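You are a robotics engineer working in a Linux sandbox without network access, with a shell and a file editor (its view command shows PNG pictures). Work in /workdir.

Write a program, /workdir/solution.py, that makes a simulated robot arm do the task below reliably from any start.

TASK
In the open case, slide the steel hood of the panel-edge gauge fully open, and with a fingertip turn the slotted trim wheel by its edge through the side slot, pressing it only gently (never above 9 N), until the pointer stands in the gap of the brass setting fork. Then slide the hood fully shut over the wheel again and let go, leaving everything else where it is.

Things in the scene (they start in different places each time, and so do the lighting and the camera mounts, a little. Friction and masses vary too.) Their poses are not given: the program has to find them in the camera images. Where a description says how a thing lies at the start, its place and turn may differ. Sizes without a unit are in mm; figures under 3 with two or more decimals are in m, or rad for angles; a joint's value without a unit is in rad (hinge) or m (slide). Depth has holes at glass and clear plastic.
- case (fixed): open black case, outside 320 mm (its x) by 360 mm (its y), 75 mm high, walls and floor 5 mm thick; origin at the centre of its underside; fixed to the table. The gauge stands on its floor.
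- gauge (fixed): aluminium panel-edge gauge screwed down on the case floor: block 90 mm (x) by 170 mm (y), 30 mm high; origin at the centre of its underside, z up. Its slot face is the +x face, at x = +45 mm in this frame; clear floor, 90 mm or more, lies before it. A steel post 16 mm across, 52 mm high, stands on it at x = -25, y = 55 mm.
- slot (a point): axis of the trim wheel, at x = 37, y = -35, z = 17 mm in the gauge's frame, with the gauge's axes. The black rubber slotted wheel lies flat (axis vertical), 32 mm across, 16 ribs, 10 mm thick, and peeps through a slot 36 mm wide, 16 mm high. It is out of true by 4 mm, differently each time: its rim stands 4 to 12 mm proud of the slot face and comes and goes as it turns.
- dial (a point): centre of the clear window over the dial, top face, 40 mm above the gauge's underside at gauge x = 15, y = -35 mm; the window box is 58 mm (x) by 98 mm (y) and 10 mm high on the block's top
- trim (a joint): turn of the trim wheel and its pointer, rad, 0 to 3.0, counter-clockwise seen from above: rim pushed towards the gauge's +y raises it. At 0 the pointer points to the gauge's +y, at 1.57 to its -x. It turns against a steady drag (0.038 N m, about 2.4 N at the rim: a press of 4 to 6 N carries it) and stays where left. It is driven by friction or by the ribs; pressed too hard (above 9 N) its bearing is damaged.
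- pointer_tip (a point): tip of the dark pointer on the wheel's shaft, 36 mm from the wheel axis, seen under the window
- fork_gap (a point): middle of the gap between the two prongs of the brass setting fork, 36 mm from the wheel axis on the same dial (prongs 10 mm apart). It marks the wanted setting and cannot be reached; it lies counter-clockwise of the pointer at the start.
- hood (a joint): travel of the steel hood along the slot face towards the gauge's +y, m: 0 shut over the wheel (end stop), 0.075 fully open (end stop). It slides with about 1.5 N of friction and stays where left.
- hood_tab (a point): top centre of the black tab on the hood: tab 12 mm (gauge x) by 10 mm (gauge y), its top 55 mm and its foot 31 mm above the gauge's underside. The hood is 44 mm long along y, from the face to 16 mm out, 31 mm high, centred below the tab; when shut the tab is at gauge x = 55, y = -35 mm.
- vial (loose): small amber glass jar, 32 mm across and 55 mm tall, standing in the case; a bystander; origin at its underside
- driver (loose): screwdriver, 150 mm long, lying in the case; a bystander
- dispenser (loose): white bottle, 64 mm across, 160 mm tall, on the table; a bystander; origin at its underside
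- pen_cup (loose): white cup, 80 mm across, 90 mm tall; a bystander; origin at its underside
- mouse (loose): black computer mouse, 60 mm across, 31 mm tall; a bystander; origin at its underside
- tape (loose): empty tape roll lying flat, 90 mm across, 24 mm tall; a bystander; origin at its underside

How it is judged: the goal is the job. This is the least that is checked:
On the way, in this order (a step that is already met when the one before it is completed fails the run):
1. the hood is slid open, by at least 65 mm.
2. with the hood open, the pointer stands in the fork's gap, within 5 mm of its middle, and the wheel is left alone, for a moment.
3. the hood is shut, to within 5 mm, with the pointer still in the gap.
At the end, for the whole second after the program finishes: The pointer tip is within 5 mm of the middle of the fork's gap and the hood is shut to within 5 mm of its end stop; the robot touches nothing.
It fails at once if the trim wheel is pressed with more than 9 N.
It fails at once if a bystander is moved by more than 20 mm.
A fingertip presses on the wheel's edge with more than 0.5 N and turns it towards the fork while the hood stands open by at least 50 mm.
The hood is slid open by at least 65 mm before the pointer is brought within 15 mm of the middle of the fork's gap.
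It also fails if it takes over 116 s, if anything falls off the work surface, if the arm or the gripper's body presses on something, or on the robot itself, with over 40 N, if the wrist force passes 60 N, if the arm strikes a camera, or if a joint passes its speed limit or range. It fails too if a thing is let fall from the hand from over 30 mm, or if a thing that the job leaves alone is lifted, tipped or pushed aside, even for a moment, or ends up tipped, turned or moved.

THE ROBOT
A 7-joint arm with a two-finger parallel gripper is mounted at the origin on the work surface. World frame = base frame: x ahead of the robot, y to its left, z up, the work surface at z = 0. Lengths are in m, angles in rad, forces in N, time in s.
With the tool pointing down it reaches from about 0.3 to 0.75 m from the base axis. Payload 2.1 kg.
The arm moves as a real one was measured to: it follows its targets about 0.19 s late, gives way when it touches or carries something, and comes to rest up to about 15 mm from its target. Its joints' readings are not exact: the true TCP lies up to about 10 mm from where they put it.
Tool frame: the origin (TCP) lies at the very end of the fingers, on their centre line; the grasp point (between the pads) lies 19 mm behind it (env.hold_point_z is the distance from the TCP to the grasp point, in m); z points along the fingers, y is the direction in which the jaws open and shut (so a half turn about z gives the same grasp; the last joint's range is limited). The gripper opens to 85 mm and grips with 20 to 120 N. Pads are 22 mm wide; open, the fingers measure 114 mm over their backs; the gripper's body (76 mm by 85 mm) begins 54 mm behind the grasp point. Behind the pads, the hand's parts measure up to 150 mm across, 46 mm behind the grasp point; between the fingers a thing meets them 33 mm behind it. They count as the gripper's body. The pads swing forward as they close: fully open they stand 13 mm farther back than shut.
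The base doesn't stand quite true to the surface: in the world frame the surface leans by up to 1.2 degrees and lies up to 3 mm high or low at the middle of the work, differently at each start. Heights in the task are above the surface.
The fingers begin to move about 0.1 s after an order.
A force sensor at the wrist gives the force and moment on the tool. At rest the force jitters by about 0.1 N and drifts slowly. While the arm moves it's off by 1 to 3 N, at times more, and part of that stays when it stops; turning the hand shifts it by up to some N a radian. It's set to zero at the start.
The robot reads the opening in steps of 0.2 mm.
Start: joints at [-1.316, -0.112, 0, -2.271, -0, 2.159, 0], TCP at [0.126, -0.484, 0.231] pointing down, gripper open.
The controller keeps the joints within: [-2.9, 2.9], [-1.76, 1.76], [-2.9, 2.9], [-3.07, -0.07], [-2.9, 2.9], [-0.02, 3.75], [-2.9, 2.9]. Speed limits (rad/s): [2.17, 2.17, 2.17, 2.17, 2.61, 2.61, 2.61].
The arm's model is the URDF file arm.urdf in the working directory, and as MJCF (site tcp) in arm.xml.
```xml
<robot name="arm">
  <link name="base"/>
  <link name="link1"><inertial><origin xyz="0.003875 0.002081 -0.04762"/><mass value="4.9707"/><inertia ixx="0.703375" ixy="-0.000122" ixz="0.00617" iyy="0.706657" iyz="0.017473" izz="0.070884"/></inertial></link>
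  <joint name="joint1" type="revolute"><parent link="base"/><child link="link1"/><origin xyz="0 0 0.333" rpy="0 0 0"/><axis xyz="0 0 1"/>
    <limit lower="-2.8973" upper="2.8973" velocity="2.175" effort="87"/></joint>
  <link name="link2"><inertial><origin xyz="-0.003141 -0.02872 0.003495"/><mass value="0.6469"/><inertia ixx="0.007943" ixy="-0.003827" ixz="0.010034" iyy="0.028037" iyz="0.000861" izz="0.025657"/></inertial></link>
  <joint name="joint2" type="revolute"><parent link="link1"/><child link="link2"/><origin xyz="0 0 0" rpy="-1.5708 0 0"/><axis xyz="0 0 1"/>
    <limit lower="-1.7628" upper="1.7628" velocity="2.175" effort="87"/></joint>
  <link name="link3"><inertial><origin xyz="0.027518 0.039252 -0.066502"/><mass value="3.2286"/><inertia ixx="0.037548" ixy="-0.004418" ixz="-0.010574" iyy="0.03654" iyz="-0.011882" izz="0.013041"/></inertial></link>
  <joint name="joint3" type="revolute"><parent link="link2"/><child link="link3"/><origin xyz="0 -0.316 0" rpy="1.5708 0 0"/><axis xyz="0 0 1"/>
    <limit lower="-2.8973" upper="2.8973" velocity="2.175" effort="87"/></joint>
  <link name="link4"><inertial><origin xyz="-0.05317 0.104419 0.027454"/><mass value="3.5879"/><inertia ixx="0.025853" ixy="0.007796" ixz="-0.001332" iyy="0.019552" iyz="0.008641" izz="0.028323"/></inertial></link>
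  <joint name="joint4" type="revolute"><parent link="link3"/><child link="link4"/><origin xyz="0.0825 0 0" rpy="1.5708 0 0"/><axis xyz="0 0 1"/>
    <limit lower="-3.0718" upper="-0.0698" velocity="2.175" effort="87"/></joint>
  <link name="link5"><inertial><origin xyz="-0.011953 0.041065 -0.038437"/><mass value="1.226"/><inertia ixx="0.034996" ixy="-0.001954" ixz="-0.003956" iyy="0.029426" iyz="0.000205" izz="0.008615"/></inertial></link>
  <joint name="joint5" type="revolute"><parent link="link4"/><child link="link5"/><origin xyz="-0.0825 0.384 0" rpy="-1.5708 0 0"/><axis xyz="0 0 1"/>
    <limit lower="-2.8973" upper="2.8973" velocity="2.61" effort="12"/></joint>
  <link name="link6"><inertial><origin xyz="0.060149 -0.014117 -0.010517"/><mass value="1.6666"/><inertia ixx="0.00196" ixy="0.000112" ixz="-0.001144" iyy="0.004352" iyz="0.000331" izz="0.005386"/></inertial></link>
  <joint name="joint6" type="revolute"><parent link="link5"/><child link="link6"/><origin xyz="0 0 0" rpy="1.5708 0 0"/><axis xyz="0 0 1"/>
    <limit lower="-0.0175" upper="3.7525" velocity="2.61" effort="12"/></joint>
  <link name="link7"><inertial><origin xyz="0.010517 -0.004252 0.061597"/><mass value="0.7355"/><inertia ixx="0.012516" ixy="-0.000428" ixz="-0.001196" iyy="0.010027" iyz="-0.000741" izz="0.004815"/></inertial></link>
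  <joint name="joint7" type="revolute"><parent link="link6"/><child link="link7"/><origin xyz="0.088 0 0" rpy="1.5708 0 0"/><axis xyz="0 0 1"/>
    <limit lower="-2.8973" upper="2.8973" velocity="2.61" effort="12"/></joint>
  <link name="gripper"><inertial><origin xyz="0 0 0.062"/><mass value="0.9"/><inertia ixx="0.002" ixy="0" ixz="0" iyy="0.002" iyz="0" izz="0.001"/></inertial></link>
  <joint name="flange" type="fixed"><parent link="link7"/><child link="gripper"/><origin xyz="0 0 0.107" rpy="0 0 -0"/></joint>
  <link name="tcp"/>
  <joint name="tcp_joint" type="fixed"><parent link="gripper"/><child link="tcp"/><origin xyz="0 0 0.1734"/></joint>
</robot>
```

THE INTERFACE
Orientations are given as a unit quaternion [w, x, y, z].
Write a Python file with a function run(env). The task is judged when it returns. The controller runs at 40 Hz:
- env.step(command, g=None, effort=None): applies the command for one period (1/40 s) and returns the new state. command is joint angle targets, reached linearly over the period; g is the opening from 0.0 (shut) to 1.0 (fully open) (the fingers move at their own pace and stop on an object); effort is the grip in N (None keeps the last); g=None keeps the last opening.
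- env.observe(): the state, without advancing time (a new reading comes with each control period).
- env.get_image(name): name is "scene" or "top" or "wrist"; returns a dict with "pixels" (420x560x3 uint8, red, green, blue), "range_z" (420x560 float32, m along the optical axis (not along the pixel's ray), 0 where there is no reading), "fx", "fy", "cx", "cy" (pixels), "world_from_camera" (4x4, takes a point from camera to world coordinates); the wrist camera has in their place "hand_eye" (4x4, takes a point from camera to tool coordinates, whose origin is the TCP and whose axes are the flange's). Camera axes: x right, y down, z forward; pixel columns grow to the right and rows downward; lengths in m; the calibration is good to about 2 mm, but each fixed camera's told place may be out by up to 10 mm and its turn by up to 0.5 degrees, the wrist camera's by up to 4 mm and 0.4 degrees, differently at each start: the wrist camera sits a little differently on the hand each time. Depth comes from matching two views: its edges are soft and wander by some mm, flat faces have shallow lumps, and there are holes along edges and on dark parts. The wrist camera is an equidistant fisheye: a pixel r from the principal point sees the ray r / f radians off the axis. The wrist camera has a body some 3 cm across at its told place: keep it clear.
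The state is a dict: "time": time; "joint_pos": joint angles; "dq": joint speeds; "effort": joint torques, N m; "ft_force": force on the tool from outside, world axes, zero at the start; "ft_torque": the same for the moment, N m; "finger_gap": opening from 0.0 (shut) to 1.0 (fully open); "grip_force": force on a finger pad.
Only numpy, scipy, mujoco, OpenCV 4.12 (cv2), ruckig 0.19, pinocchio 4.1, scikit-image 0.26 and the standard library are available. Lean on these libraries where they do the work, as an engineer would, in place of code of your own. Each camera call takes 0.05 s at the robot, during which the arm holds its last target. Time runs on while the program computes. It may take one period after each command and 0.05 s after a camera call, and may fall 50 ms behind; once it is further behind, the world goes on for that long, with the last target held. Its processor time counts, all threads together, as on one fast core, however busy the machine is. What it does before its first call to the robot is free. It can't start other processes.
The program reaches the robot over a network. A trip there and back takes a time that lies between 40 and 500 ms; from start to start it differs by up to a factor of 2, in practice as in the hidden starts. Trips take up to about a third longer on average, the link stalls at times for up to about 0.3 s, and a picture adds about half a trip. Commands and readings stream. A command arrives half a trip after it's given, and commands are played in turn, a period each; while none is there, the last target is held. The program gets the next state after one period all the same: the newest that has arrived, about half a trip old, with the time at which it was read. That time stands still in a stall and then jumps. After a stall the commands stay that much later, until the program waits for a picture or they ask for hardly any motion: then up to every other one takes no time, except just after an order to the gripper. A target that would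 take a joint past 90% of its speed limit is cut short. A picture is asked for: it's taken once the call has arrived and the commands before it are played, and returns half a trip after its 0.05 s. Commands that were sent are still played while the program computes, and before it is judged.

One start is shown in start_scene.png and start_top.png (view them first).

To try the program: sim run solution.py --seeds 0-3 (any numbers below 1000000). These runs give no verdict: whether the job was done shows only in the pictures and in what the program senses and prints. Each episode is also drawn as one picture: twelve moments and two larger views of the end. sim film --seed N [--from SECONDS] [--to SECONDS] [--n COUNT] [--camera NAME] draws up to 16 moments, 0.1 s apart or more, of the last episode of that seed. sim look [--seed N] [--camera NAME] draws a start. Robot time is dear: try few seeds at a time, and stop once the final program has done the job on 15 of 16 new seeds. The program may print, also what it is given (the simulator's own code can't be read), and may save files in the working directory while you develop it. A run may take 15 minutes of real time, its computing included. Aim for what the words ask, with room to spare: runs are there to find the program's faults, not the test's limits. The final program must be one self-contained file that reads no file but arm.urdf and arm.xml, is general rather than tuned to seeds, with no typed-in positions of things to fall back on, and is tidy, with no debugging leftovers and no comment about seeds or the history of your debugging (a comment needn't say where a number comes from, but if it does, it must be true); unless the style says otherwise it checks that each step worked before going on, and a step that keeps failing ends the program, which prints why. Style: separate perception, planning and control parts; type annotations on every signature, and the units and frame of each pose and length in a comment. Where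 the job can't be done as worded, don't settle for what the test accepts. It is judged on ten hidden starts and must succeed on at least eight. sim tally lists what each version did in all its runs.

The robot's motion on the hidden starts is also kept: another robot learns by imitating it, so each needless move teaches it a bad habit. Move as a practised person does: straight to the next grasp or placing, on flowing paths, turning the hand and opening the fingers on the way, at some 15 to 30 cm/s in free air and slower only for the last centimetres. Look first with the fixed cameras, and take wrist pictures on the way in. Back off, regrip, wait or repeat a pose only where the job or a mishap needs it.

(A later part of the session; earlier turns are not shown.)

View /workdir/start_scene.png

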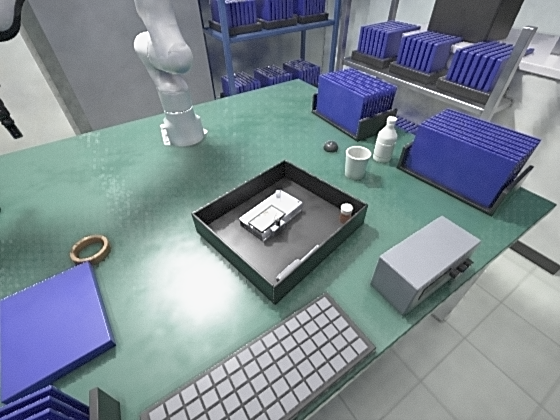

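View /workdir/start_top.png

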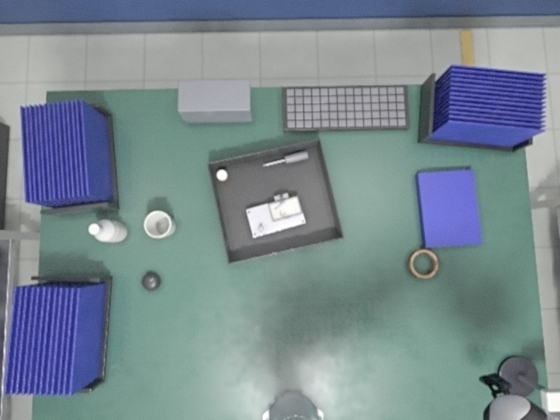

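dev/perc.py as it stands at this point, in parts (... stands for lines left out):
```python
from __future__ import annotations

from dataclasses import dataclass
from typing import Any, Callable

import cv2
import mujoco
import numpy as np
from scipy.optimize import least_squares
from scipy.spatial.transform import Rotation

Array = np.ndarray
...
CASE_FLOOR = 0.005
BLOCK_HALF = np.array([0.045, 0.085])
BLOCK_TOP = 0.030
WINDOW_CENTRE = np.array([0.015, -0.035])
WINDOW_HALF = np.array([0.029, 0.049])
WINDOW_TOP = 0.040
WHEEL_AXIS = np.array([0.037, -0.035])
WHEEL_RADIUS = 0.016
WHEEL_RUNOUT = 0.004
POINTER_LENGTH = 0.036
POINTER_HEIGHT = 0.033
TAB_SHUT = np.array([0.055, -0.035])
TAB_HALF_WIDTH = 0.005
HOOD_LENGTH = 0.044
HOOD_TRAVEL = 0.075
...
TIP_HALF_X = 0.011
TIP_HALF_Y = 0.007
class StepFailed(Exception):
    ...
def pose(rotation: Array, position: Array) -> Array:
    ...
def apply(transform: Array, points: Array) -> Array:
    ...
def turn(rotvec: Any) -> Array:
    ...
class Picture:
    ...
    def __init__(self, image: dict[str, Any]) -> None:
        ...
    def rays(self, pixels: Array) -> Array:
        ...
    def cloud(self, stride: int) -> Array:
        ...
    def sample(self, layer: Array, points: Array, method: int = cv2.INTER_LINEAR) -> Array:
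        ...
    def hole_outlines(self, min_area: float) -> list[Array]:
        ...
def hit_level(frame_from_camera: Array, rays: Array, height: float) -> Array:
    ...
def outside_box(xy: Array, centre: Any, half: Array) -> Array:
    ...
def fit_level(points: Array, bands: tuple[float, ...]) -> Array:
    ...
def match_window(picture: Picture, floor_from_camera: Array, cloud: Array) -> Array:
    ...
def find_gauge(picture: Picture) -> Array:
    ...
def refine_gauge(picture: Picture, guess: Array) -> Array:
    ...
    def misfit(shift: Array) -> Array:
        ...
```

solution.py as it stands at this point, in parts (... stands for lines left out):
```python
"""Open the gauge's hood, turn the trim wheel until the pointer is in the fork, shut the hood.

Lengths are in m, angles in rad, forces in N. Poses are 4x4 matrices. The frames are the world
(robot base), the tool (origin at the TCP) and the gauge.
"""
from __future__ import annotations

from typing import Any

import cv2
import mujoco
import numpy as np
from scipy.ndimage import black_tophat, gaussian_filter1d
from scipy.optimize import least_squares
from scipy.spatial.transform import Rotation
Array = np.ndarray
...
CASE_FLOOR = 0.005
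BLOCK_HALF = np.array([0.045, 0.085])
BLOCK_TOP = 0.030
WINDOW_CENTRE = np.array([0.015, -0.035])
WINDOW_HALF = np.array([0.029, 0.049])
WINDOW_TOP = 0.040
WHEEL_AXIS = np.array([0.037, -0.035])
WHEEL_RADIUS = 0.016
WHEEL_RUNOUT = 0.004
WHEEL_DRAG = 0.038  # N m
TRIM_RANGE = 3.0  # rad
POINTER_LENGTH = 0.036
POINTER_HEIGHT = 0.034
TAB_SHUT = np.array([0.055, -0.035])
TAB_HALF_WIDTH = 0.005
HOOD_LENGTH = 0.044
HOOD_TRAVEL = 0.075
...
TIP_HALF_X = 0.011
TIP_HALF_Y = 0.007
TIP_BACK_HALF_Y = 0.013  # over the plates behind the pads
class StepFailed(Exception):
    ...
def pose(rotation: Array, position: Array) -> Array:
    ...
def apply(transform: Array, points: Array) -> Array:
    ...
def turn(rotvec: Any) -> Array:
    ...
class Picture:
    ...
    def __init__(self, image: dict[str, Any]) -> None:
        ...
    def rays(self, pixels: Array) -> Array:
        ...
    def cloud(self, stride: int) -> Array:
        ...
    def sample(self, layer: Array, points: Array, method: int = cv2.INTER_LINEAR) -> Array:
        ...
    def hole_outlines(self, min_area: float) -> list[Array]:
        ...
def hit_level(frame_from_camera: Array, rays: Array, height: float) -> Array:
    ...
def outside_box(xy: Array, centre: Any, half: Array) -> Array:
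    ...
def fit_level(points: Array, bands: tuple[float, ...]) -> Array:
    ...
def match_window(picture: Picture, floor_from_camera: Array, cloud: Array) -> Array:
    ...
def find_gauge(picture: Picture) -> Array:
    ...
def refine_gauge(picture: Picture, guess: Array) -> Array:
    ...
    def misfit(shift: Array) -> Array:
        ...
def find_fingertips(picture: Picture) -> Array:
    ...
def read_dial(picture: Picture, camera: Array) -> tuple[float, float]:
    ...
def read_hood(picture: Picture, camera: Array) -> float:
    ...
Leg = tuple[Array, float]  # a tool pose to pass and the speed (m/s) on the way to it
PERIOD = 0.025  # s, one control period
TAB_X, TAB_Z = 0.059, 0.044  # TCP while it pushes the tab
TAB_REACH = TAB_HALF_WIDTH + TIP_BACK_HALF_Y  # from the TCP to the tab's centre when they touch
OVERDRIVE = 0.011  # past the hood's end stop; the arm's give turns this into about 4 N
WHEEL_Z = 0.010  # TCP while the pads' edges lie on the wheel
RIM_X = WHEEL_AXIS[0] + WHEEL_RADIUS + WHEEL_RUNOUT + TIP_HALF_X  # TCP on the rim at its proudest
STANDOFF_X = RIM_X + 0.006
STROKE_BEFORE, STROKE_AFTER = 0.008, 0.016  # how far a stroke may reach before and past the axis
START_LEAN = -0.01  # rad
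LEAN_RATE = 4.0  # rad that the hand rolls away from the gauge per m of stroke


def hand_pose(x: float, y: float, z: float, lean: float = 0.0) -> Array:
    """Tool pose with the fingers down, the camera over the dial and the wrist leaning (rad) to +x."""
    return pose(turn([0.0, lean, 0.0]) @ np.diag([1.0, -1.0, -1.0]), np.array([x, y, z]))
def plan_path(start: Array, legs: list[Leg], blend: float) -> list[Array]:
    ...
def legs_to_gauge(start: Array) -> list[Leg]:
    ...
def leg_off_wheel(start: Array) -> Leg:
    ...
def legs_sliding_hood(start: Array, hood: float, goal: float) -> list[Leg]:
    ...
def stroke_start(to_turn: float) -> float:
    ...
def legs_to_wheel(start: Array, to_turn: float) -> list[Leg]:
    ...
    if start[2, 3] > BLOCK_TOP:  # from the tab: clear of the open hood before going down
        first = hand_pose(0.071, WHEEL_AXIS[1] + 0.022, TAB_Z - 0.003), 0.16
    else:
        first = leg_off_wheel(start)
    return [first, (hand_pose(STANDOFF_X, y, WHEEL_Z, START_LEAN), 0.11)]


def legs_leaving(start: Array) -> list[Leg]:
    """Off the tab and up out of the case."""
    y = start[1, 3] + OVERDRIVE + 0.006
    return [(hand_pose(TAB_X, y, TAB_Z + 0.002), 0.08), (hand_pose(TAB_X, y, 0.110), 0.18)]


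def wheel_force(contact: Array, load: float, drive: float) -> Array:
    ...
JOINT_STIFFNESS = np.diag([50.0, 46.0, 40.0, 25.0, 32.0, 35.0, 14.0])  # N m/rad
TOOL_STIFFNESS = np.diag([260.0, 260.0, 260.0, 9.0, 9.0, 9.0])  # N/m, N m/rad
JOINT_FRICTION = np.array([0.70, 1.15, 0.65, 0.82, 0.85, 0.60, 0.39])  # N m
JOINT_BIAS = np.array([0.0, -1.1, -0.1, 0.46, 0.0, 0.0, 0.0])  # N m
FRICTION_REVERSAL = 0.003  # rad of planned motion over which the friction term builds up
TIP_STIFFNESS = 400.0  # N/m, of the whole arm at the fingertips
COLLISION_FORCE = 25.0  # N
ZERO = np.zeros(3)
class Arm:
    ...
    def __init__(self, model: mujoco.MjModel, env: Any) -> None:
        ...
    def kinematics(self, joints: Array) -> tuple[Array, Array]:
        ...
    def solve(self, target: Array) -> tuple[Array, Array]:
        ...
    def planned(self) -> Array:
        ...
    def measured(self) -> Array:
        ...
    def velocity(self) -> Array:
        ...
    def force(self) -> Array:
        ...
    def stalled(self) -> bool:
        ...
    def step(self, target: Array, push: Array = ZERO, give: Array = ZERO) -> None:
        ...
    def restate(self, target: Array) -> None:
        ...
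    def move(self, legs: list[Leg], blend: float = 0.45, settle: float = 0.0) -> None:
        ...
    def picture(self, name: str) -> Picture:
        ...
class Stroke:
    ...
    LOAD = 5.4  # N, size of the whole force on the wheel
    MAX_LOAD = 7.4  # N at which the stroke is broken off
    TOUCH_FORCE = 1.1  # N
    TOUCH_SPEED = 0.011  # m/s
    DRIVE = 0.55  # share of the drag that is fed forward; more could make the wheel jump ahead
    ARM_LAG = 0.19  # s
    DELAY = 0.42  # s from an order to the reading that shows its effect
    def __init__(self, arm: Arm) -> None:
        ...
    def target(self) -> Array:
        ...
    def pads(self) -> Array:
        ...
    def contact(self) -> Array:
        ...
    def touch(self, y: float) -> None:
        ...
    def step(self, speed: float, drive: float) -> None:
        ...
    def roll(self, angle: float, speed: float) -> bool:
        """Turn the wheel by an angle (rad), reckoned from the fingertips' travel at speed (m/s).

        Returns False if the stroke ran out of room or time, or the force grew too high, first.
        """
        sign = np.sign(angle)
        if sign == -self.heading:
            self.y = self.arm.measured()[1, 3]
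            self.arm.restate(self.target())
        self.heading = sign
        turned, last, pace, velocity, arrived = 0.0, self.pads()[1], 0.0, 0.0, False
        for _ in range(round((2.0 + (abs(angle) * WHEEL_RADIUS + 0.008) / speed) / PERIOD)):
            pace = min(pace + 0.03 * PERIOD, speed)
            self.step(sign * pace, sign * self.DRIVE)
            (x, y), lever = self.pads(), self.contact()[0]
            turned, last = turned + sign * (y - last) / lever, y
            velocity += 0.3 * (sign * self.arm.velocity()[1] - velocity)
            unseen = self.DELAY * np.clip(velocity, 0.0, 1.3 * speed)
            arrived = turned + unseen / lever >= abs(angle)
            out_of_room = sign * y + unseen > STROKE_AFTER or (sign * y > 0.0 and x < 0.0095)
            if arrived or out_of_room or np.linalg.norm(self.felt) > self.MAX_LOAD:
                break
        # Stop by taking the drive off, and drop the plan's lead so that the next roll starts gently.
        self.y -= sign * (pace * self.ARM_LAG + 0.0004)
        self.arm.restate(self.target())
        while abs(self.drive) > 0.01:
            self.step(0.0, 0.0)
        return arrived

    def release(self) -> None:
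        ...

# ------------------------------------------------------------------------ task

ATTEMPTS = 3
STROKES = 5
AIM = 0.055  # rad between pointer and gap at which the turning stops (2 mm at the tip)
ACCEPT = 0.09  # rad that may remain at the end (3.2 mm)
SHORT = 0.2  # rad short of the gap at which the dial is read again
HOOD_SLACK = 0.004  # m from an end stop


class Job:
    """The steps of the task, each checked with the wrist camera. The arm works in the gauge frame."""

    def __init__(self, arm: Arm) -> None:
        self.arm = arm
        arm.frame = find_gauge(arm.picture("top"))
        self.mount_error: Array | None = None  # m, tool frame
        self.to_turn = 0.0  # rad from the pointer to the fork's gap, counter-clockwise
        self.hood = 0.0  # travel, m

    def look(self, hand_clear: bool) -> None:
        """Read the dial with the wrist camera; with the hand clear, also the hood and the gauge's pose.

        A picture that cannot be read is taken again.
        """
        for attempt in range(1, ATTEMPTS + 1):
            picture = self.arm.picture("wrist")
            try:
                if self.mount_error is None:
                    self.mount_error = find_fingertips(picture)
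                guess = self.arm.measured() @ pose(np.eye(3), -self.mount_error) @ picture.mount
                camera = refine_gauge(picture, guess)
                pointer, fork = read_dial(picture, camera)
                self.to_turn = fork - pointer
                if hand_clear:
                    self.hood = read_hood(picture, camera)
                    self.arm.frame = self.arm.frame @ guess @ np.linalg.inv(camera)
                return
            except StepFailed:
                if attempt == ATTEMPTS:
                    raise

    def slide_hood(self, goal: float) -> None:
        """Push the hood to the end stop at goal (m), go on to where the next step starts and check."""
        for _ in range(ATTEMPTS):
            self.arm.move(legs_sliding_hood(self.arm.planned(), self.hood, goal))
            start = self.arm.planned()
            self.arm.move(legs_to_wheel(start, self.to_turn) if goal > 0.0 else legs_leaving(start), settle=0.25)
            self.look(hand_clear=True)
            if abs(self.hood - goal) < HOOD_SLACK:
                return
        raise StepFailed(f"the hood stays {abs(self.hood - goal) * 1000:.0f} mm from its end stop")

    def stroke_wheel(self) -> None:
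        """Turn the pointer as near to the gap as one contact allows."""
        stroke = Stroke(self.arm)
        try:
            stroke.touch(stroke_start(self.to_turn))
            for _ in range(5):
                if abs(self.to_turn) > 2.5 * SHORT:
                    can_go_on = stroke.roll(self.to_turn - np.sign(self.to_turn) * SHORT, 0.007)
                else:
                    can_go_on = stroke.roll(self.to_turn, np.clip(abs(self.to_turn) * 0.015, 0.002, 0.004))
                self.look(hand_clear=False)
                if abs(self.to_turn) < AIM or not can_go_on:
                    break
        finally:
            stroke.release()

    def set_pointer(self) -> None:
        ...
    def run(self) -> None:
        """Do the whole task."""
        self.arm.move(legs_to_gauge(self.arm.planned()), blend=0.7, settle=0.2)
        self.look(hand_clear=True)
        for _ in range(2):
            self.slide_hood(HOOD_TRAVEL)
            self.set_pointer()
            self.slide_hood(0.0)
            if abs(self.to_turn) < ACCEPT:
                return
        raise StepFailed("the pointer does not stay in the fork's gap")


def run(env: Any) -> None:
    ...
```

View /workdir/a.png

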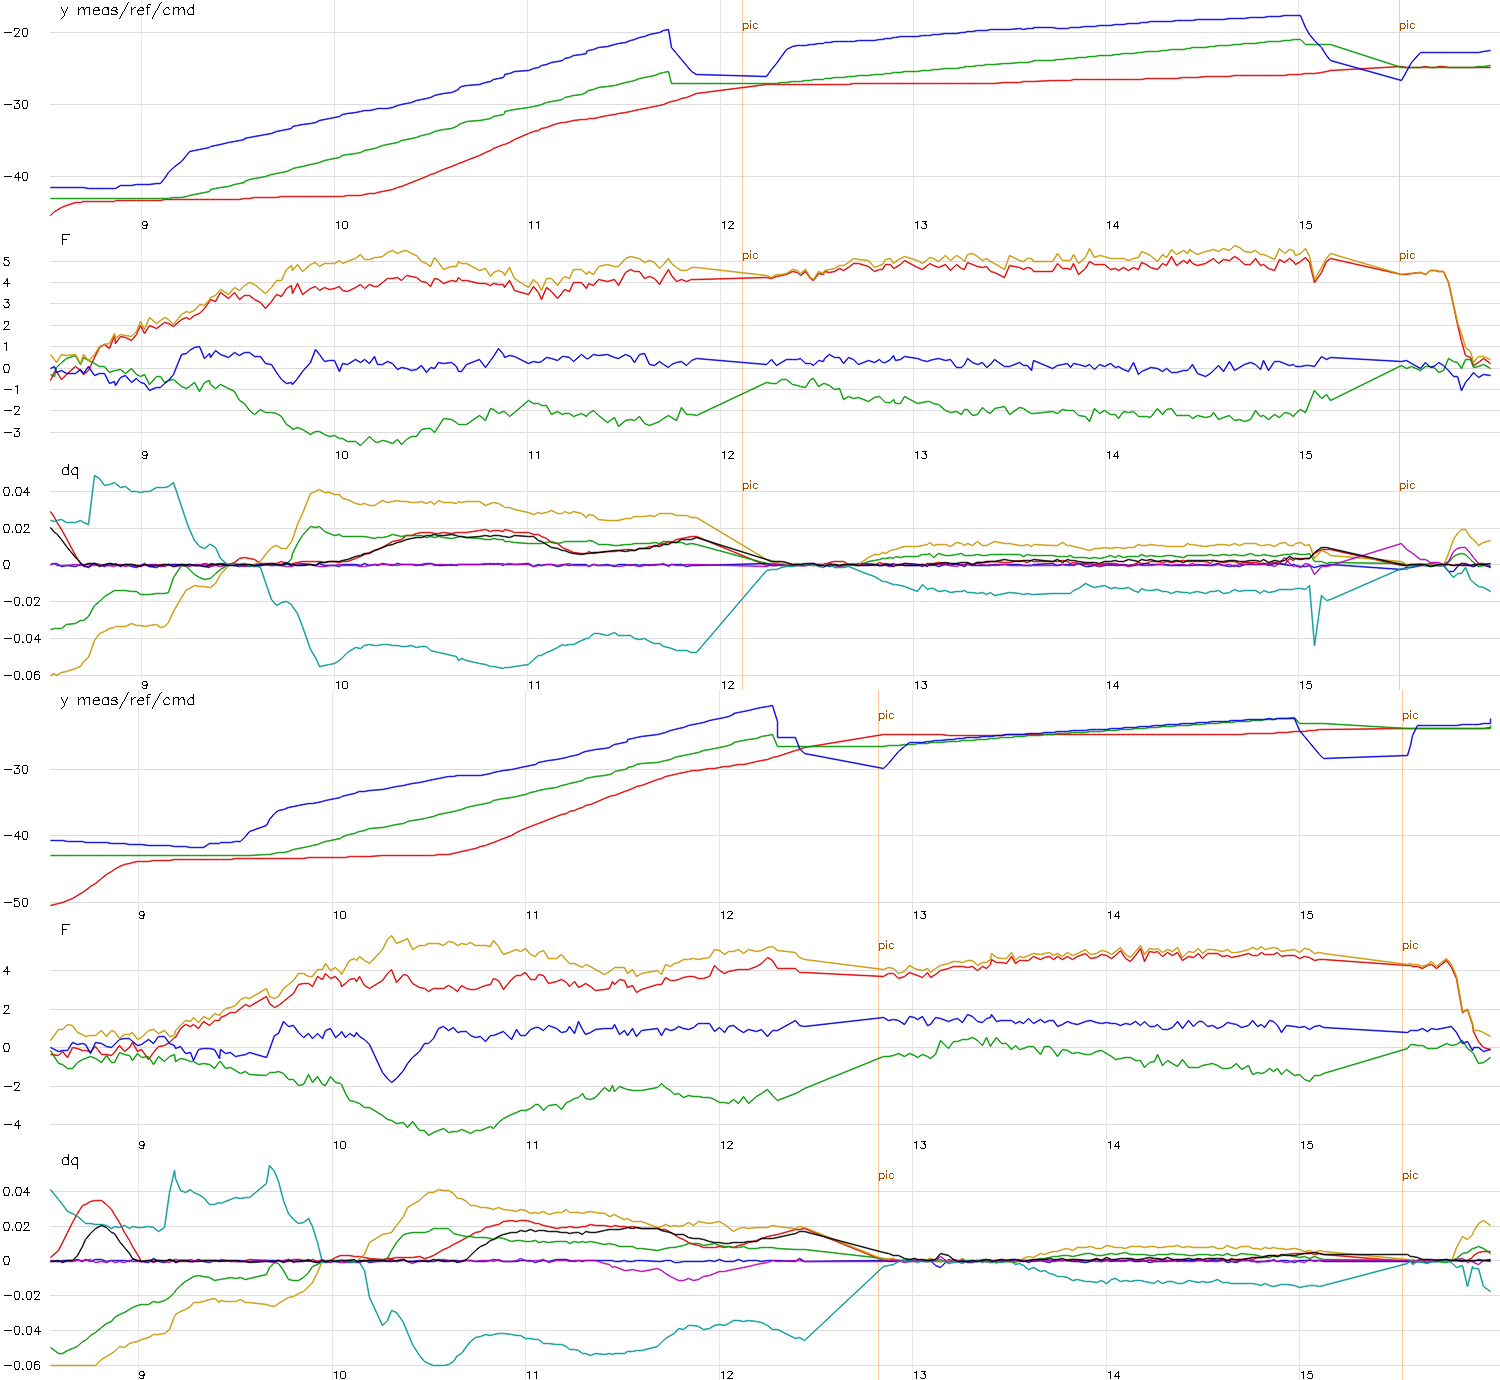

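```bash
cd /workdir; python - <<'E'
exec(open('dev/ed.py').read())
rep("sign * (pace * self.ARM_LAG + 0.0004)","sign * pace * self.ARM_LAG")
between("                if abs(self.to_turn) > 2.5 * SHORT:","                self.look(hand_clear=False)","                can_go_on = stroke.roll(*plan_roll(self.to_turn))\n")
rep("SHORT = 0.2  # rad short of the gap at which the dial is read again\n","")
rep("def legs_leaving(",'''def plan_roll(to_turn: float) -> tuple[float, float]:
    """The next roll's angle (rad) and speed (m/s): briskly to just short of the gap, then slowly."""
    if abs(to_turn) > 2.5 * STOP_SHORT:
        return to_turn - np.sign(to_turn) * STOP_SHORT, 0.007
    return to_turn, float(np.clip(0.02 * abs(to_turn), 0.0025, 0.0045))


def legs_leaving(''')
rep("START_LEAN =  ".strip()+" -0.01","STOP_SHORT = 0.2  # rad before the gap at which a long roll stops for a look at the dial\nSTART_LEAN = -0.01")
rep('''        arm.frame = find_gauge(arm.picture("top"))
''','')
between("    def look(self, hand_clear","    def slide_hood",'''    def locate(self) -> None:
        """Put the work frame roughly on the gauge, with the top camera."""
        self.arm.frame = find_gauge(self.arm.picture("top"))

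    def read(self, hand_clear: bool) -> None:
        """Read the dial with the wrist camera; with the hand clear, also the hood and the gauge's pose."""
        picture = self.arm.picture("wrist")
        if self.mount_error is None:
            self.mount_error = find_fingertips(picture)
        guess = self.arm.measured() @ pose(np.eye(3), -self.mount_error) @ picture.mount
        camera = refine_gauge(picture, guess)
        pointer, fork = read_dial(picture, camera)
        self.to_turn = fork - pointer
        if hand_clear:
            self.hood = read_hood(picture, camera)
            self.arm.frame = self.arm.frame @ guess @ np.linalg.inv(camera)

    def look(self, hand_clear: bool) -> None:
        """As read, but a picture that cannot be read is taken again."""
        retry(lambda: self.read(hand_clear))

''')
rep("class Job:",'''def retry(action: Callable[[], None]) -> None:
    """Run an action until it works, at most ATTEMPTS times."""
    for attempt in range(1, ATTEMPTS + 1):
        try:
            return action()
        except StepFailed:
            if attempt == ATTEMPTS:
                raise


class Job:''')
rep("import Any\n","import Any, Callable\n")
rep('''        """Do the whole task."""
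''','''        """Do the whole task; should the last look show the pointer off, open up and set it once more."""
        retry(self.locate)
''')
save()
E
cat solution.py
```

```text
"""Open the gauge's hood, turn the trim wheel until the pointer is in the fork, shut the hood.

Lengths are in m, angles in rad, forces in N. Poses are 4x4 matrices. The frames are the world
(robot base), the tool (origin at the TCP) and the gauge.
"""
from __future__ import annotations

from typing import Any, Callable

import cv2
import mujoco
import numpy as np
from scipy.ndimage import black_tophat, gaussian_filter1d
from scipy.optimize import least_squares
from scipy.spatial.transform import Rotation

Array = np.ndarray

# Gauge geometry: m, in the gauge frame (origin under the block, slot face towards +x, z up).
CASE_FLOOR = 0.005
BLOCK_HALF = np.array([0.045, 0.085])
BLOCK_TOP = 0.030
WINDOW_CENTRE = np.array([0.015, -0.035])
WINDOW_HALF = np.array([0.029, 0.049])
WINDOW_TOP = 0.040
WHEEL_AXIS = np.array([0.037, -0.035])
WHEEL_RADIUS = 0.016
WHEEL_RUNOUT = 0.004
WHEEL_DRAG = 0.038  # N m
TRIM_RANGE = 3.0  # rad
POINTER_LENGTH = 0.036
POINTER_HEIGHT = 0.034
TAB_SHUT = np.array([0.055, -0.035])
TAB_HALF_WIDTH = 0.005
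HOOD_LENGTH = 0.044
HOOD_TRAVEL = 0.075

# The shut fingertips: m, half sizes along the tool's x and y.
TIP_HALF_X = 0.011
TIP_HALF_Y = 0.007
TIP_BACK_HALF_Y = 0.013  # over the plates behind the pads


class StepFailed(Exception):
    """A step of the job did not work; the message says why."""


def pose(rotation: Array, position: Array) -> Array:
    """4x4 transform from a rotation matrix and a position (m)."""
    out = np.eye(4)
    out[:3, :3], out[:3, 3] = rotation, position
    return out


def apply(transform: Array, points: Array) -> Array:
    """Points (..., 3; m) taken through a 4x4 transform."""
    return points @ transform[:3, :3].T + transform[:3, 3]


def turn(rotvec: Any) -> Array:
    """Rotation matrix from a rotation vector (rad)."""
    return Rotation.from_rotvec(rotvec).as_matrix()


# ------------------------------------------------------------------ perception


class Picture:
    """One colour and depth picture with its lens model. Points are in m, camera frame."""

    def __init__(self, image: dict[str, Any]) -> None:
        self.colour: Array = image["pixels"]
        self.depth: Array = image["range_z"]
        self.focal = np.array([image["fx"], image["fy"]])
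        self.centre = np.array([image["cx"], image["cy"]])
        self.fisheye = "hand_eye" in image
        # Camera pose in the tool frame (wrist camera) or the world frame (fixed camera).
        self.mount: Array = image["hand_eye" if self.fisheye else "world_from_camera"]

    def rays(self, pixels: Array) -> Array:
        """Rays, scaled to z = 1, through pixels (..., 2; column, row)."""
        xy = (pixels - self.centre) / self.focal
        if self.fisheye:
            angle = np.maximum(np.linalg.norm(xy, axis=-1, keepdims=True), 1e-9)
            xy = xy * np.tan(angle) / angle
        return np.concatenate([xy, np.ones_like(xy[..., :1])], axis=-1)

    def cloud(self, stride: int) -> Array:
        """The points of every stride-th row and column that have a depth reading."""
        rows, cols = np.nonzero(self.depth[::stride, ::stride])
        rows, cols = rows * stride, cols * stride
        return self.rays(np.column_stack([cols, rows])) * self.depth[rows, cols, None]

    def sample(self, layer: Array, points: Array, method: int = cv2.INTER_LINEAR) -> Array:
        """Values of an image layer where the wrist camera sees a grid of points (h, w, 3)."""
        radius = np.maximum(np.linalg.norm(points[..., :2], axis=-1, keepdims=True), 1e-9)
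        angle = np.arctan2(radius, points[..., 2:])
        pixels = self.centre + self.focal * points[..., :2] * angle / radius
        return cv2.remap(layer, pixels.astype(np.float32), None, method)

    def hole_outlines(self, min_area: float) -> list[Array]:
        """Rays along the outline of each depth hole larger than min_area (pixels)."""
        holes = cv2.morphologyEx((self.depth == 0).astype(np.uint8), cv2.MORPH_OPEN, np.ones((5, 5)))
        outlines, _ = cv2.findContours(holes, cv2.RETR_EXTERNAL, cv2.CHAIN_APPROX_NONE)
        return [self.rays(o[:, 0]) for o in outlines if cv2.contourArea(o) > min_area]


def hit_level(frame_from_camera: Array, rays: Array, height: float) -> Array:
    """Where camera rays meet the plane z = height (m) of a frame: x, y in m in that frame."""
    origin, directions = frame_from_camera[:3, 3], rays @ frame_from_camera[:3, :3].T
    return origin[:2] + directions[:, :2] * (height - origin[2]) / directions[:, 2:]


def outside_box(xy: Array, centre: Any, half: Array) -> Array:
    """How far (m) points lie outside an axis-aligned rectangle; negative inside it."""
    return (np.abs(xy - centre) - half).max(axis=-1)


def fit_level(points: Array, bands: tuple[float, ...]) -> Array:
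    """Pose, in the frame of the points (m), of the nearly level plane most of them lie on."""
    if len(points) < 100:
        raise StepFailed("too few depth readings to fit a surface")
    design = np.column_stack([points[:, :2], np.ones(len(points))])
    plane = np.array([0.0, 0.0, np.median(points[:, 2])])
    for band in bands:
        near = np.abs(design @ plane - points[:, 2]) < band
        plane = np.linalg.lstsq(design[near], points[near, 2], rcond=None)[0]
    return pose(turn([plane[1], -plane[0], 0.0]), [0.0, 0.0, plane[2]])


def match_window(picture: Picture, floor_from_camera: Array, cloud: Array) -> Array:
    """Gauge pose in a frame whose z = 0 is the case floor.

    The clear window leaves a rectangular hole in the depth; the block around it tells which
    way round the gauge stands.
    """
    points = apply(floor_from_camera, cloud)
    points = points[points[:, 2] < 0.05]
    best_score, best = 0.7, None
    for outline in picture.hole_outlines(min_area=200.0):
        xy = hit_level(floor_from_camera, outline, WINDOW_TOP)
        centre, size, degrees = cv2.minAreaRect(xy.astype(np.float32))
        if np.abs(np.sort(size) - 2 * WINDOW_HALF).max() > 0.018:
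            continue
        yaw = np.radians(degrees + (90.0 if size[0] > size[1] else 0.0))
        for rotation in (turn([0.0, 0.0, yaw]), turn([0.0, 0.0, yaw + np.pi])):
            origin = centre - rotation[:2, :2] @ WINDOW_CENTRE
            on_block = outside_box((points[:, :2] - origin) @ rotation[:2, :2], 0.0, BLOCK_HALF) < -0.005
            score = np.sum(np.abs(points[on_block, 2] - BLOCK_TOP) < 0.012) / (on_block.sum() + 10)
            if score > best_score:
                best_score, best = score, pose(rotation, [*origin, 0.0])
    if best is None:
        raise StepFailed("the gauge's window is not in the picture")
    return best


def find_gauge(picture: Picture) -> Array:
    """Rough gauge pose in the world frame, from the top camera."""
    cloud = picture.cloud(2)
    points = apply(picture.mount, cloud)
    near_table = (np.abs(points[:, 2]) < 0.04) & (np.linalg.norm(points[:, :2], axis=1) < 0.8)
    table = fit_level(points[near_table], (0.02, 0.01, 0.006, 0.004))
    floor = table @ pose(np.eye(3), [0.0, 0.0, CASE_FLOOR])
    return floor @ match_window(picture, np.linalg.inv(floor) @ picture.mount, cloud)


def refine_gauge(picture: Picture, guess: Array) -> Array:
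    """Camera pose in the gauge frame, from a wrist picture and a guess at that pose."""
    cloud = picture.cloud(4)
    points = apply(guess, cloud)
    from_block = outside_box(points[:, :2], 0.0, BLOCK_HALF)
    around = (from_block > 0.02) & (from_block < 0.09) & (np.abs(points[:, 2]) < 0.035)
    camera = np.linalg.inv(fit_level(points[around], (0.012, 0.005))) @ guess
    camera = np.linalg.inv(match_window(picture, camera, cloud)) @ camera

    points = apply(camera, cloud)
    from_block = outside_box(points[:, :2], 0.0, BLOCK_HALF)
    on_top = (from_block < -0.005) & (outside_box(points[:, :2], WINDOW_CENTRE, WINDOW_HALF) > 0.005)
    on_floor = (from_block > 0.02) & (from_block < 0.07) & (np.abs(points[:, 2]) < 0.015)
    on_top &= np.abs(points[:, 2] - BLOCK_TOP) < 0.012
    points[on_top, 2] -= BLOCK_TOP
    camera = np.linalg.inv(fit_level(points[on_top | on_floor], (0.012, 0.005, 0.003))) @ camera

    outline = min(picture.hole_outlines(min_area=2000.0), key=lambda rays: np.linalg.norm(
        hit_level(camera, rays, WINDOW_TOP).mean(axis=0) - WINDOW_CENTRE))
    levels = np.stack([hit_level(camera, outline[::3], z) for z in (BLOCK_TOP, WINDOW_TOP)])

    def misfit(shift: Array) -> Array:
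        """Distance (m) of the outline from the window box's silhouette; shift is x, y, yaw, swell."""
        moved = levels @ turn([0.0, 0.0, shift[2]])[:2, :2].T + shift[:2]
        return outside_box(moved, WINDOW_CENTRE, WINDOW_HALF).min(axis=0) - shift[3]

    fit = least_squares(misfit, np.zeros(4), loss="soft_l1", f_scale=0.0003, x_scale="jac", ftol=1e-3)
    if np.median(np.abs(fit.fun)) > 0.001:
        raise StepFailed("the window's outline does not fit the gauge")
    return pose(turn([0.0, 0.0, fit.x[2]]), [*fit.x[:2], 0.0]) @ camera


def find_fingertips(picture: Picture) -> Array:
    """Where the shut fingertips appear relative to the TCP (m, tool frame): the camera mount's error."""
    points = apply(picture.mount, picture.cloud(1))
    x, y, z = points.T
    side = points[(np.abs(x + TIP_HALF_X) < 0.007) & (np.abs(y) < 0.022) & (z > -0.032) & (z < -0.014)]
    if len(side) < 100:
        raise StepFailed("the fingertips are not in the wrist picture")
    return np.array([np.median(side[:, 0]) + TIP_HALF_X, np.percentile(side[:, 1], [10, 90]).mean(), 0.0])


def read_dial(picture: Picture, camera: Array) -> tuple[float, float]:
    """Trim angles (rad) of the pointer and of the fork's gap; camera is its pose in the gauge frame."""
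    angles = np.arange(-0.2, 3.3, 0.005)
    radii = np.arange(0.012, 0.040, 0.0005)
    r, a = np.meshgrid(radii, angles, indexing="ij")
    grid = np.dstack([WHEEL_AXIS[0] - r * np.sin(a), WHEEL_AXIS[1] + r * np.cos(a),
                      np.full_like(r, POINTER_HEIGHT)])
    dial = picture.sample(picture.colour, apply(np.linalg.inv(camera), grid)).astype(np.float32)

    # The pointer is a dark valley that runs straight out from the axis. The scale marks and its own
    # shadow cover only part of any such line, so a low percentile along the line drops them.
    grey = gaussian_filter1d(np.log(dial[radii < POINTER_LENGTH - 0.001].mean(axis=2) + 1.0), 2.0)
    valleys = black_tophat(np.pad(grey, ((0, 0), (100, 100)), mode="edge"), (1, 91))[:, 100:-100]
    valley = np.percentile(valleys, 25, axis=0) * ((angles > 0.0) & (angles < TRIM_RANGE))
    peak = int(np.argmax(gaussian_filter1d(valley, 3.0)))
    if valley[peak] < 0.05:
        raise StepFailed("the pointer cannot be seen")
    weights = np.maximum(valley - 0.75 * valley[peak], 0.0) * (np.abs(angles - angles[peak]) < 0.08)
    pointer = float(weights @ angles / weights.sum())

    # The prongs are the only yellow on the dial; they are read beyond the pointer's tip.
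    brass = (dial[..., 0] - dial[..., 2])[radii > POINTER_LENGTH + 0.001].mean(axis=0)
    brass = gaussian_filter1d(brass - np.median(brass), 2.0)
    prongs = angles[brass > 0.4 * brass.max()]
    if brass.max() < 8.0 or not 0.3 < np.ptp(prongs) < 0.6:
        raise StepFailed("the fork cannot be seen")
    return pointer, float(prongs[0] + prongs[-1]) / 2


def read_hood(picture: Picture, camera: Array) -> float:
    """The hood's travel (m), from the ends of its top face; camera is its pose in the gauge frame."""
    x, y, z = apply(camera, picture.cloud(1)).T
    top = y[(x > 0.049) & (x < 0.058) & (np.abs(z - BLOCK_TOP) < 0.004)] - TAB_SHUT[1]
    travels = np.arange(0.0, HOOD_TRAVEL + 0.001, 0.005)
    on_hood = max((top[np.abs(top - travel) < HOOD_LENGTH / 2 + 0.005] for travel in travels), key=len)
    if len(on_hood) < 30 or np.ptp(on_hood) < HOOD_LENGTH - 0.012:
        raise StepFailed("the hood cannot be seen")
    return float(np.percentile(on_hood, [1, 99]).mean())


# -------------------------------------------------------------------- planning
# Tool poses and TCP positions (m) here are in the gauge frame.

Leg = tuple[Array, float]  # a tool pose to pass and the speed (m/s) on the way to it

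PERIOD = 0.025  # s, one control period
TAB_X, TAB_Z = 0.059, 0.044  # TCP while it pushes the tab
TAB_REACH = TAB_HALF_WIDTH + TIP_BACK_HALF_Y  # from the TCP to the tab's centre when they touch
OVERDRIVE = 0.011  # past the hood's end stop; the arm's give turns this into about 4 N
WHEEL_Z = 0.010  # TCP while the pads' edges lie on the wheel
RIM_X = WHEEL_AXIS[0] + WHEEL_RADIUS + WHEEL_RUNOUT + TIP_HALF_X  # TCP on the rim at its proudest
STANDOFF_X = RIM_X + 0.006
STROKE_BEFORE, STROKE_AFTER = 0.008, 0.016  # how far a stroke may reach before and past the axis
STOP_SHORT = 0.2  # rad before the gap at which a long roll stops for a look at the dial
START_LEAN = -0.01  # rad
LEAN_RATE = 4.0  # rad that the hand rolls away from the gauge per m of stroke


def hand_pose(x: float, y: float, z: float, lean: float = 0.0) -> Array:
    """Tool pose with the fingers down, the camera over the dial and the wrist leaning (rad) to +x."""
    return pose(turn([0.0, lean, 0.0]) @ np.diag([1.0, -1.0, -1.0]), np.array([x, y, z]))


def plan_path(start: Array, legs: list[Leg], blend: float) -> list[Array]:
    """Tool poses, one a period, along straight legs whose corners are rounded over blend (s)."""
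    poses = [start] + [goal for goal, _ in legs]
    knots = np.array([[*p[:3, 3], *Rotation.from_matrix(p[:3, :3] @ start[:3, :3].T).as_rotvec()]
                      for p in poses])
    lengths = np.linalg.norm(np.diff(knots[:, :3], axis=0), axis=1)
    times = np.cumsum([0.0, *(lengths / [speed for _, speed in legs] + 1e-6)])
    window = np.hanning(round(blend / PERIOD) + 2)
    ticks = np.arange(-len(window), times[-1] / PERIOD + len(window)) * PERIOD
    smooth = [np.convolve(np.interp(ticks, times, k), window / window.sum(), "valid") for k in knots.T]
    return [pose(turn(row[3:]) @ start[:3, :3], row[:3]) for row in np.transpose(smooth)[3:-1]]


def legs_to_gauge(start: Array) -> list[Leg]:
    """High over the table, then down into the case to a view of the gauge from beside the tab."""
    view = hand_pose(TAB_X, TAB_SHUT[1] - TAB_REACH - 0.014, 0.100)
    back = start[:2, 3] - view[:2, 3]
    x, y = view[:2, 3] + 0.13 * back / np.linalg.norm(back)
    return [(hand_pose(x, y, 0.190), 0.29), (view, 0.22)]


def leg_off_wheel(start: Array) -> Leg:
    """Straight back from the rim, so that the wheel is not dragged."""
    return pose(start[:3, :3], np.array([max(STANDOFF_X, start[0, 3] + 0.006), *start[1:3, 3]])), 0.05


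def legs_sliding_hood(start: Array, hood: float, goal: float) -> list[Leg]:
    """Get behind the tab and push the hood from its travel (m) against the end stop at goal (m)."""
    sign = 1.0 if goal > 0.0 else -1.0
    touch, stop = TAB_SHUT[1] + np.array([hood, goal]) - sign * TAB_REACH
    behind = touch - sign * 0.009
    if start[2, 3] < TAB_Z:  # from the wheel: up and round the front of the tab
< truncated lines 304-374 >
...o.MjModel, env: Any) -> None:
        self.env, self.model, self.data = env, model, mujoco.MjData(model)
        self.frame = np.eye(4)
        self.state = env.observe()
        self.joints = self.state["joint_pos"].copy()  # as planned, rad
        self.sliding = np.zeros(7)  # -1 to 1: which way each joint's friction is being overcome
        self.force_zero = np.zeros(3)  # N, world frame
        self.unheard = 0  # periods since the last new reading

    def kinematics(self, joints: Array) -> tuple[Array, Array]:
        """Tool pose and 6x7 Jacobian, both in the world frame, at joint angles (rad)."""
        self.data.qpos[:] = joints
        mujoco.mj_kinematics(self.model, self.data)
        mujoco.mj_comPos(self.model, self.data)
        jacobian = np.zeros((6, 7))
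        mujoco.mj_jacSite(self.model, self.data, jacobian[:3], jacobian[3:], 0)
        return pose(self.data.site_xmat[0].reshape(3, 3), self.data.site_xpos[0]), jacobian

    def solve(self, target: Array) -> tuple[Array, Array]:
        """Joint angles (rad) for a tool pose near the planned one, joint 3 held; and the Jacobian."""
        goal, joints, free = self.frame @ target, self.joints.copy(), [0, 1, 3, 4, 5, 6]
        for _ in range(3):
            tool, jacobian = self.kinematics(joints)
            twist = Rotation.from_matrix(goal[:3, :3] @ tool[:3, :3].T).as_rotvec()
            joints[free] += np.linalg.solve(jacobian[:, free], np.r_[goal[:3, 3] - tool[:3, 3], twist])
        return joints, jacobian

    def planned(self) -> Array:
        """The tool pose last asked for."""
        return np.linalg.inv(self.frame) @ self.kinematics(self.joints)[0]

    def measured(self) -> Array:
        """The tool pose by the newest joint readings."""
        return np.linalg.inv(self.frame) @ self.kinematics(self.state["joint_pos"])[0]

    def velocity(self) -> Array:
        """The TCP's velocity (m/s) by the newest joint readings."""
        return self.kinematics(self.state["joint_pos"])[1][:3] @ self.state["dq"] @ self.frame[:3, :3]

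    def force(self) -> Array:
        """The force on the tool from outside."""
        return (self.state["ft_force"] - self.force_zero) @ self.frame[:3, :3]

    def stalled(self) -> bool:
        """Whether the link has stopped bringing readings."""
        return self.unheard >= 3

    def step(self, target: Array, push: Array = ZERO, give: Array = ZERO) -> None:
        """One period towards a tool pose, fingers shut, pushing with a force and giving by a shift."""
        joints, jacobian = self.solve(target)
        self.sliding = np.clip(self.sliding + (joints - self.joints) / FRICTION_REVERSAL, -1.0, 1.0)
        self.joints = joints
        if give.any():
            joints, jacobian = self.solve(pose(target[:3, :3], target[:3, 3] + give))
        torque = JOINT_FRICTION * self.sliding + JOINT_BIAS + jacobian[:3].T @ self.frame[:3, :3] @ push
        stiffness = JOINT_STIFFNESS + jacobian.T @ TOOL_STIFFNESS @ jacobian
        state = self.env.step(joints + np.linalg.solve(stiffness, torque), g=0.0, effort=20.0)
        self.unheard = 0 if state["time"] > self.state["time"] else self.unheard + 1
        self.state = state

    def restate(self, target: Array) -> None:
        """Take a tool pose as the planned one, without counting the change as motion."""
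        self.joints = self.solve(target)[0]

    def move(self, legs: list[Leg], blend: float = 0.45, settle: float = 0.0) -> None:
        """Follow legs with corners rounded over blend (s), then stay for settle (s)."""
        path = plan_path(self.planned(), legs, blend)
        for target in path + [path[-1]] * round(settle / PERIOD):
            self.step(target)
            if np.linalg.norm(self.force()) > COLLISION_FORCE:
                self.step(self.measured())
                raise StepFailed("the hand ran into something")

    def picture(self, name: str) -> Picture:
        """Take a picture and bring the readings up to its moment."""
        image = self.env.get_image(name)
        self.state = self.env.observe()
        return Picture(image)


class Stroke:
    """One contact of the fingertips with the wheel: touch, roll along the rim, release.

    Meanwhile the hand leans slowly away from the gauge, about the fingertips. The arm's joints are
    then already sliding outwards, so the untrue rim cannot build up a press against their friction.
    Positions (m) and forces (N) are in the gauge frame.
    """

    LOAD = 5.4  # N, size of the whole force on the wheel
    MAX_LOAD = 7.4  # N at which the stroke is broken off
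    TOUCH_FORCE = 1.1  # N
    TOUCH_SPEED = 0.011  # m/s
    DRIVE = 0.55  # share of the drag that is fed forward; more could make the wheel jump ahead
    ARM_LAG = 0.19  # s
    DELAY = 0.42  # s from an order to the reading that shows its effect

    def __init__(self, arm: Arm) -> None:
        self.arm = arm
        start = arm.planned()
        self.x, self.y, self.z = start[:3, 3]  # planned TCP
        self.lean = START_LEAN  # rad
        self.give = 0.0  # m along x that the plan has yielded to the rim
        self.trim = -0.4  # N added to the load by force feedback
        self.share = 0.0  # 0 to 1 of the press that is applied
        self.drive = 0.0  # -1 to 1 of the wheel's drag that is applied
        self.felt = np.zeros(3)  # smoothed force on the tool
        self.pressed_for = 0.0  # s
        self.heading = 0.0  # sign of the last roll

    def target(self) -> Array:
        """The planned tool pose."""
        return hand_pose(self.x, self.y, self.z, self.lean)

    def pads(self) -> Array:
        """Middle of the pads' edges at the wheel's height: x, y in m from the wheel's axis."""
        return apply(self.arm.measured(), np.array([-TIP_HALF_X, 0.0, -0.007]))[:2] - WHEEL_AXIS

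    def contact(self) -> Array:
        """Where the pads likely bear on the wheel: x, y in m from its axis."""
        x, y = self.pads()
        return np.array([np.clip(x, 0.010, 0.021), np.clip(0.0, y - TIP_HALF_Y, y + TIP_HALF_Y)])

    def touch(self, y: float) -> None:
        """Go in to the rim at the TCP's y (m), zeroing the force sensor on the way, and press."""
        free_air = []
        while len(free_air) < 10 or self.felt[0] < self.TOUCH_FORCE:
            if self.x < RIM_X - 2 * WHEEL_RUNOUT - 0.016:
                raise StepFailed("the fingertips did not meet the wheel")
            if not self.arm.stalled():
                advance = PERIOD * self.TOUCH_SPEED
                self.x -= advance * (2.0 if self.x > RIM_X + 0.001 else 1.0)
                self.y += np.clip(y - self.y, -advance, advance)
                self.z += np.clip(WHEEL_Z - self.z, -advance, advance)
            self.arm.step(self.target())
            if len(free_air) < 10 or self.arm.measured()[0, 3] > RIM_X + 0.003:
                free_air.append(self.arm.state["ft_force"])
                self.arm.force_zero = np.mean(free_air, axis=0)
            self.felt += 0.4 * (self.arm.force() - self.felt)
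        # Hand the press over from the arm's spring to the force term, keeping the lean it has caused.
        reached = self.arm.measured()
        self.share = min(TIP_STIFFNESS * (reached[0, 3] - self.x) / self.LOAD, 1.0)
        self.x, self.lean = reached[0, 3], float(np.arcsin(-reached[0, 2])) - 0.01
        self.arm.restate(self.target())
        while self.share < 1.0:
            self.step(0.0, 0.0)

    def step(self, speed: float, drive: float) -> None:
        """One period of pressing, moving along y at speed (m/s) and easing the drive to a value."""
        contact = self.contact()
        if not self.arm.stalled():
            self.felt += 0.3 * (self.arm.force() - self.felt)
            self.pressed_for += PERIOD
            self.share = min(self.share + 2.5 * PERIOD, 1.0)
            self.drive += np.clip(drive - self.drive, -4.0 * PERIOD, 4.0 * PERIOD)
            error = self.LOAD - np.linalg.norm(self.felt)
            if error < 0.0:
                self.trim = max(self.trim + 1.0 * error * PERIOD, -2.0)
            elif self.pressed_for > 0.6 and speed != 0.0:
                self.trim = min(self.trim + 1.0 * error * PERIOD, 1.4)
            self.y += speed * PERIOD
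            self.x -= speed * PERIOD * contact[1] / contact[0]
            self.lean += LEAN_RATE * abs(speed) * PERIOD
            self.give += 0.3 * (self.arm.measured()[0, 3] - self.x - self.give)
        push = self.share * wheel_force(contact, self.LOAD + self.trim, self.drive)
        self.arm.step(self.target(), push, np.array([self.give, 0.0, 0.0]))

    def roll(self, angle: float, speed: float) -> bool:
        """Turn the wheel by an angle (rad), reckoned from the fingertips' travel at speed (m/s).

        Returns False if the stroke ran out of room or time, or the force grew too high, first.
        """
        sign = np.sign(angle)
        if sign == -self.heading:
            self.y = self.arm.measured()[1, 3]
            self.arm.restate(self.target())
        self.heading = sign
        turned, last, pace, velocity, arrived = 0.0, self.pads()[1], 0.0, 0.0, False
        for _ in range(round((2.0 + (abs(angle) * WHEEL_RADIUS + 0.008) / speed) / PERIOD)):
            pace = min(pace + 0.03 * PERIOD, speed)
            self.step(sign * pace, sign * self.DRIVE)
            (x, y), lever = self.pads(), self.contact()[0]
            turned, last = turned + sign * (y - last) / lever, y
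            velocity += 0.3 * (sign * self.arm.velocity()[1] - velocity)
            unseen = self.DELAY * np.clip(velocity, 0.0, 1.3 * speed)
            arrived = turned + unseen / lever >= abs(angle)
            out_of_room = sign * y + unseen > STROKE_AFTER or (sign * y > 0.0 and x < 0.0095)
            if arrived or out_of_room or np.linalg.norm(self.felt) > self.MAX_LOAD:
                break
        # Stop by taking the drive off, and drop the plan's lead so that the next roll starts gently.
        self.y -= sign * pace * self.ARM_LAG
        self.arm.restate(self.target())
        while abs(self.drive) > 0.01:
            self.step(0.0, 0.0)
        return arrived

    def release(self) -> None:
        """Let the press go where the fingertips stand."""
        push = self.share * wheel_force(self.contact(), self.LOAD + self.trim, self.drive)
        self.x, self.y = self.arm.measured()[:2, 3]
        self.arm.restate(self.target())
        for share in np.linspace(0.75, 0.0, 4):
            self.arm.step(self.target(), share * push)


# ------------------------------------------------------------------------ task

ATTEMPTS = 3
STROKES = 5
AIM = 0.055  # rad between pointer and gap at which the turning stops (2 mm at the tip)
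ACCEPT = 0.09  # rad that may remain at the end (3.2 mm)
HOOD_SLACK = 0.004  # m from an end stop


def retry(action: Callable[[], None]) -> None:
    """Run an action until it works, at most ATTEMPTS times."""
    for attempt in range(1, ATTEMPTS + 1):
        try:
            return action()
        except StepFailed:
            if attempt == ATTEMPTS:
                raise


class Job:
    """The steps of the task, each checked with the wrist camera. The arm works in the gauge frame."""

    def __init__(self, arm: Arm) -> None:
        self.arm = arm
        self.mount_error: Array | None = None  # m, tool frame
        self.to_turn = 0.0  # rad from the pointer to the fork's gap, counter-clockwise
        self.hood = 0.0  # travel, m

    def locate(self) -> None:
        """Put the work frame roughly on the gauge, with the top camera."""
        self.arm.frame = find_gauge(self.arm.picture("top"))

    def read(self, hand_clear: bool) -> None:
        """Read the dial with the wrist camera; with the hand clear, also the hood and the gauge's pose."""
        picture = self.arm.picture("wrist")
        if self.mount_error is None:
            self.mount_error = find_fingertips(picture)
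        guess = self.arm.measured() @ pose(np.eye(3), -self.mount_error) @ picture.mount
        camera = refine_gauge(picture, guess)
        pointer, fork = read_dial(picture, camera)
        self.to_turn = fork - pointer
        if hand_clear:
            self.hood = read_hood(picture, camera)
            self.arm.frame = self.arm.frame @ guess @ np.linalg.inv(camera)

    def look(self, hand_clear: bool) -> None:
        """As read, but a picture that cannot be read is taken again."""
        retry(lambda: self.read(hand_clear))

    def slide_hood(self, goal: float) -> None:
        """Push the hood to the end stop at goal (m), go on to where the next step starts and check."""
        for _ in range(ATTEMPTS):
            self.arm.move(legs_sliding_hood(self.arm.planned(), self.hood, goal))
            start = self.arm.planned()
            self.arm.move(legs_to_wheel(start, self.to_turn) if goal > 0.0 else legs_leaving(start), settle=0.25)
            self.look(hand_clear=True)
            if abs(self.hood - goal) < HOOD_SLACK:
                return
        raise StepFailed(f"the hood stays {abs(self.hood - goal) * 1000:.0f} mm from its end stop")

    def stroke_wheel(self) -> None:
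        """Turn the pointer as near to the gap as one contact allows."""
        stroke = Stroke(self.arm)
        try:
            stroke.touch(stroke_start(self.to_turn))
            for _ in range(5):
                can_go_on = stroke.roll(*plan_roll(self.to_turn))
                self.look(hand_clear=False)
                if abs(self.to_turn) < AIM or not can_go_on:
                    break
        finally:
            stroke.release()

    def set_pointer(self) -> None:
        """Stroke the wheel until the pointer stands in the gap."""
        for _ in range(STROKES):
            self.stroke_wheel()
            if abs(self.to_turn) < 1.2 * AIM:
                return
            self.arm.move(legs_to_wheel(self.arm.planned(), self.to_turn), blend=0.3, settle=0.1)
        raise StepFailed(f"the pointer stays {abs(self.to_turn):.2f} rad from the fork's gap")

    def run(self) -> None:
        """Do the whole task; should the last look show the pointer off, open up and set it once more."""
        retry(self.locate)
        self.arm.move(legs_to_gauge(self.arm.planned()), blend=0.7, settle=0.2)
        self.look(hand_clear=True)
        for _ in range(2):
            self.slide_hood(HOOD_TRAVEL)
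            self.set_pointer()
            self.slide_hood(0.0)
            if abs(self.to_turn) < ACCEPT:
                return
        raise StepFailed("the pointer does not stay in the fork's gap")


def run(env: Any) -> None:
    """Do the task, or print why it had to be given up."""
    try:
        job = Job(Arm(mujoco.MjModel.from_xml_path("arm.xml"), env))
        job.run()
        print(f"Done: pointer {abs(job.to_turn) * POINTER_LENGTH * 1000:.1f} mm from the gap's middle, "
              f"hood {abs(job.hood) * 1000:.1f} mm from shut.")
    except StepFailed as reason:
        print(f"Stopped: {reason}.")
```

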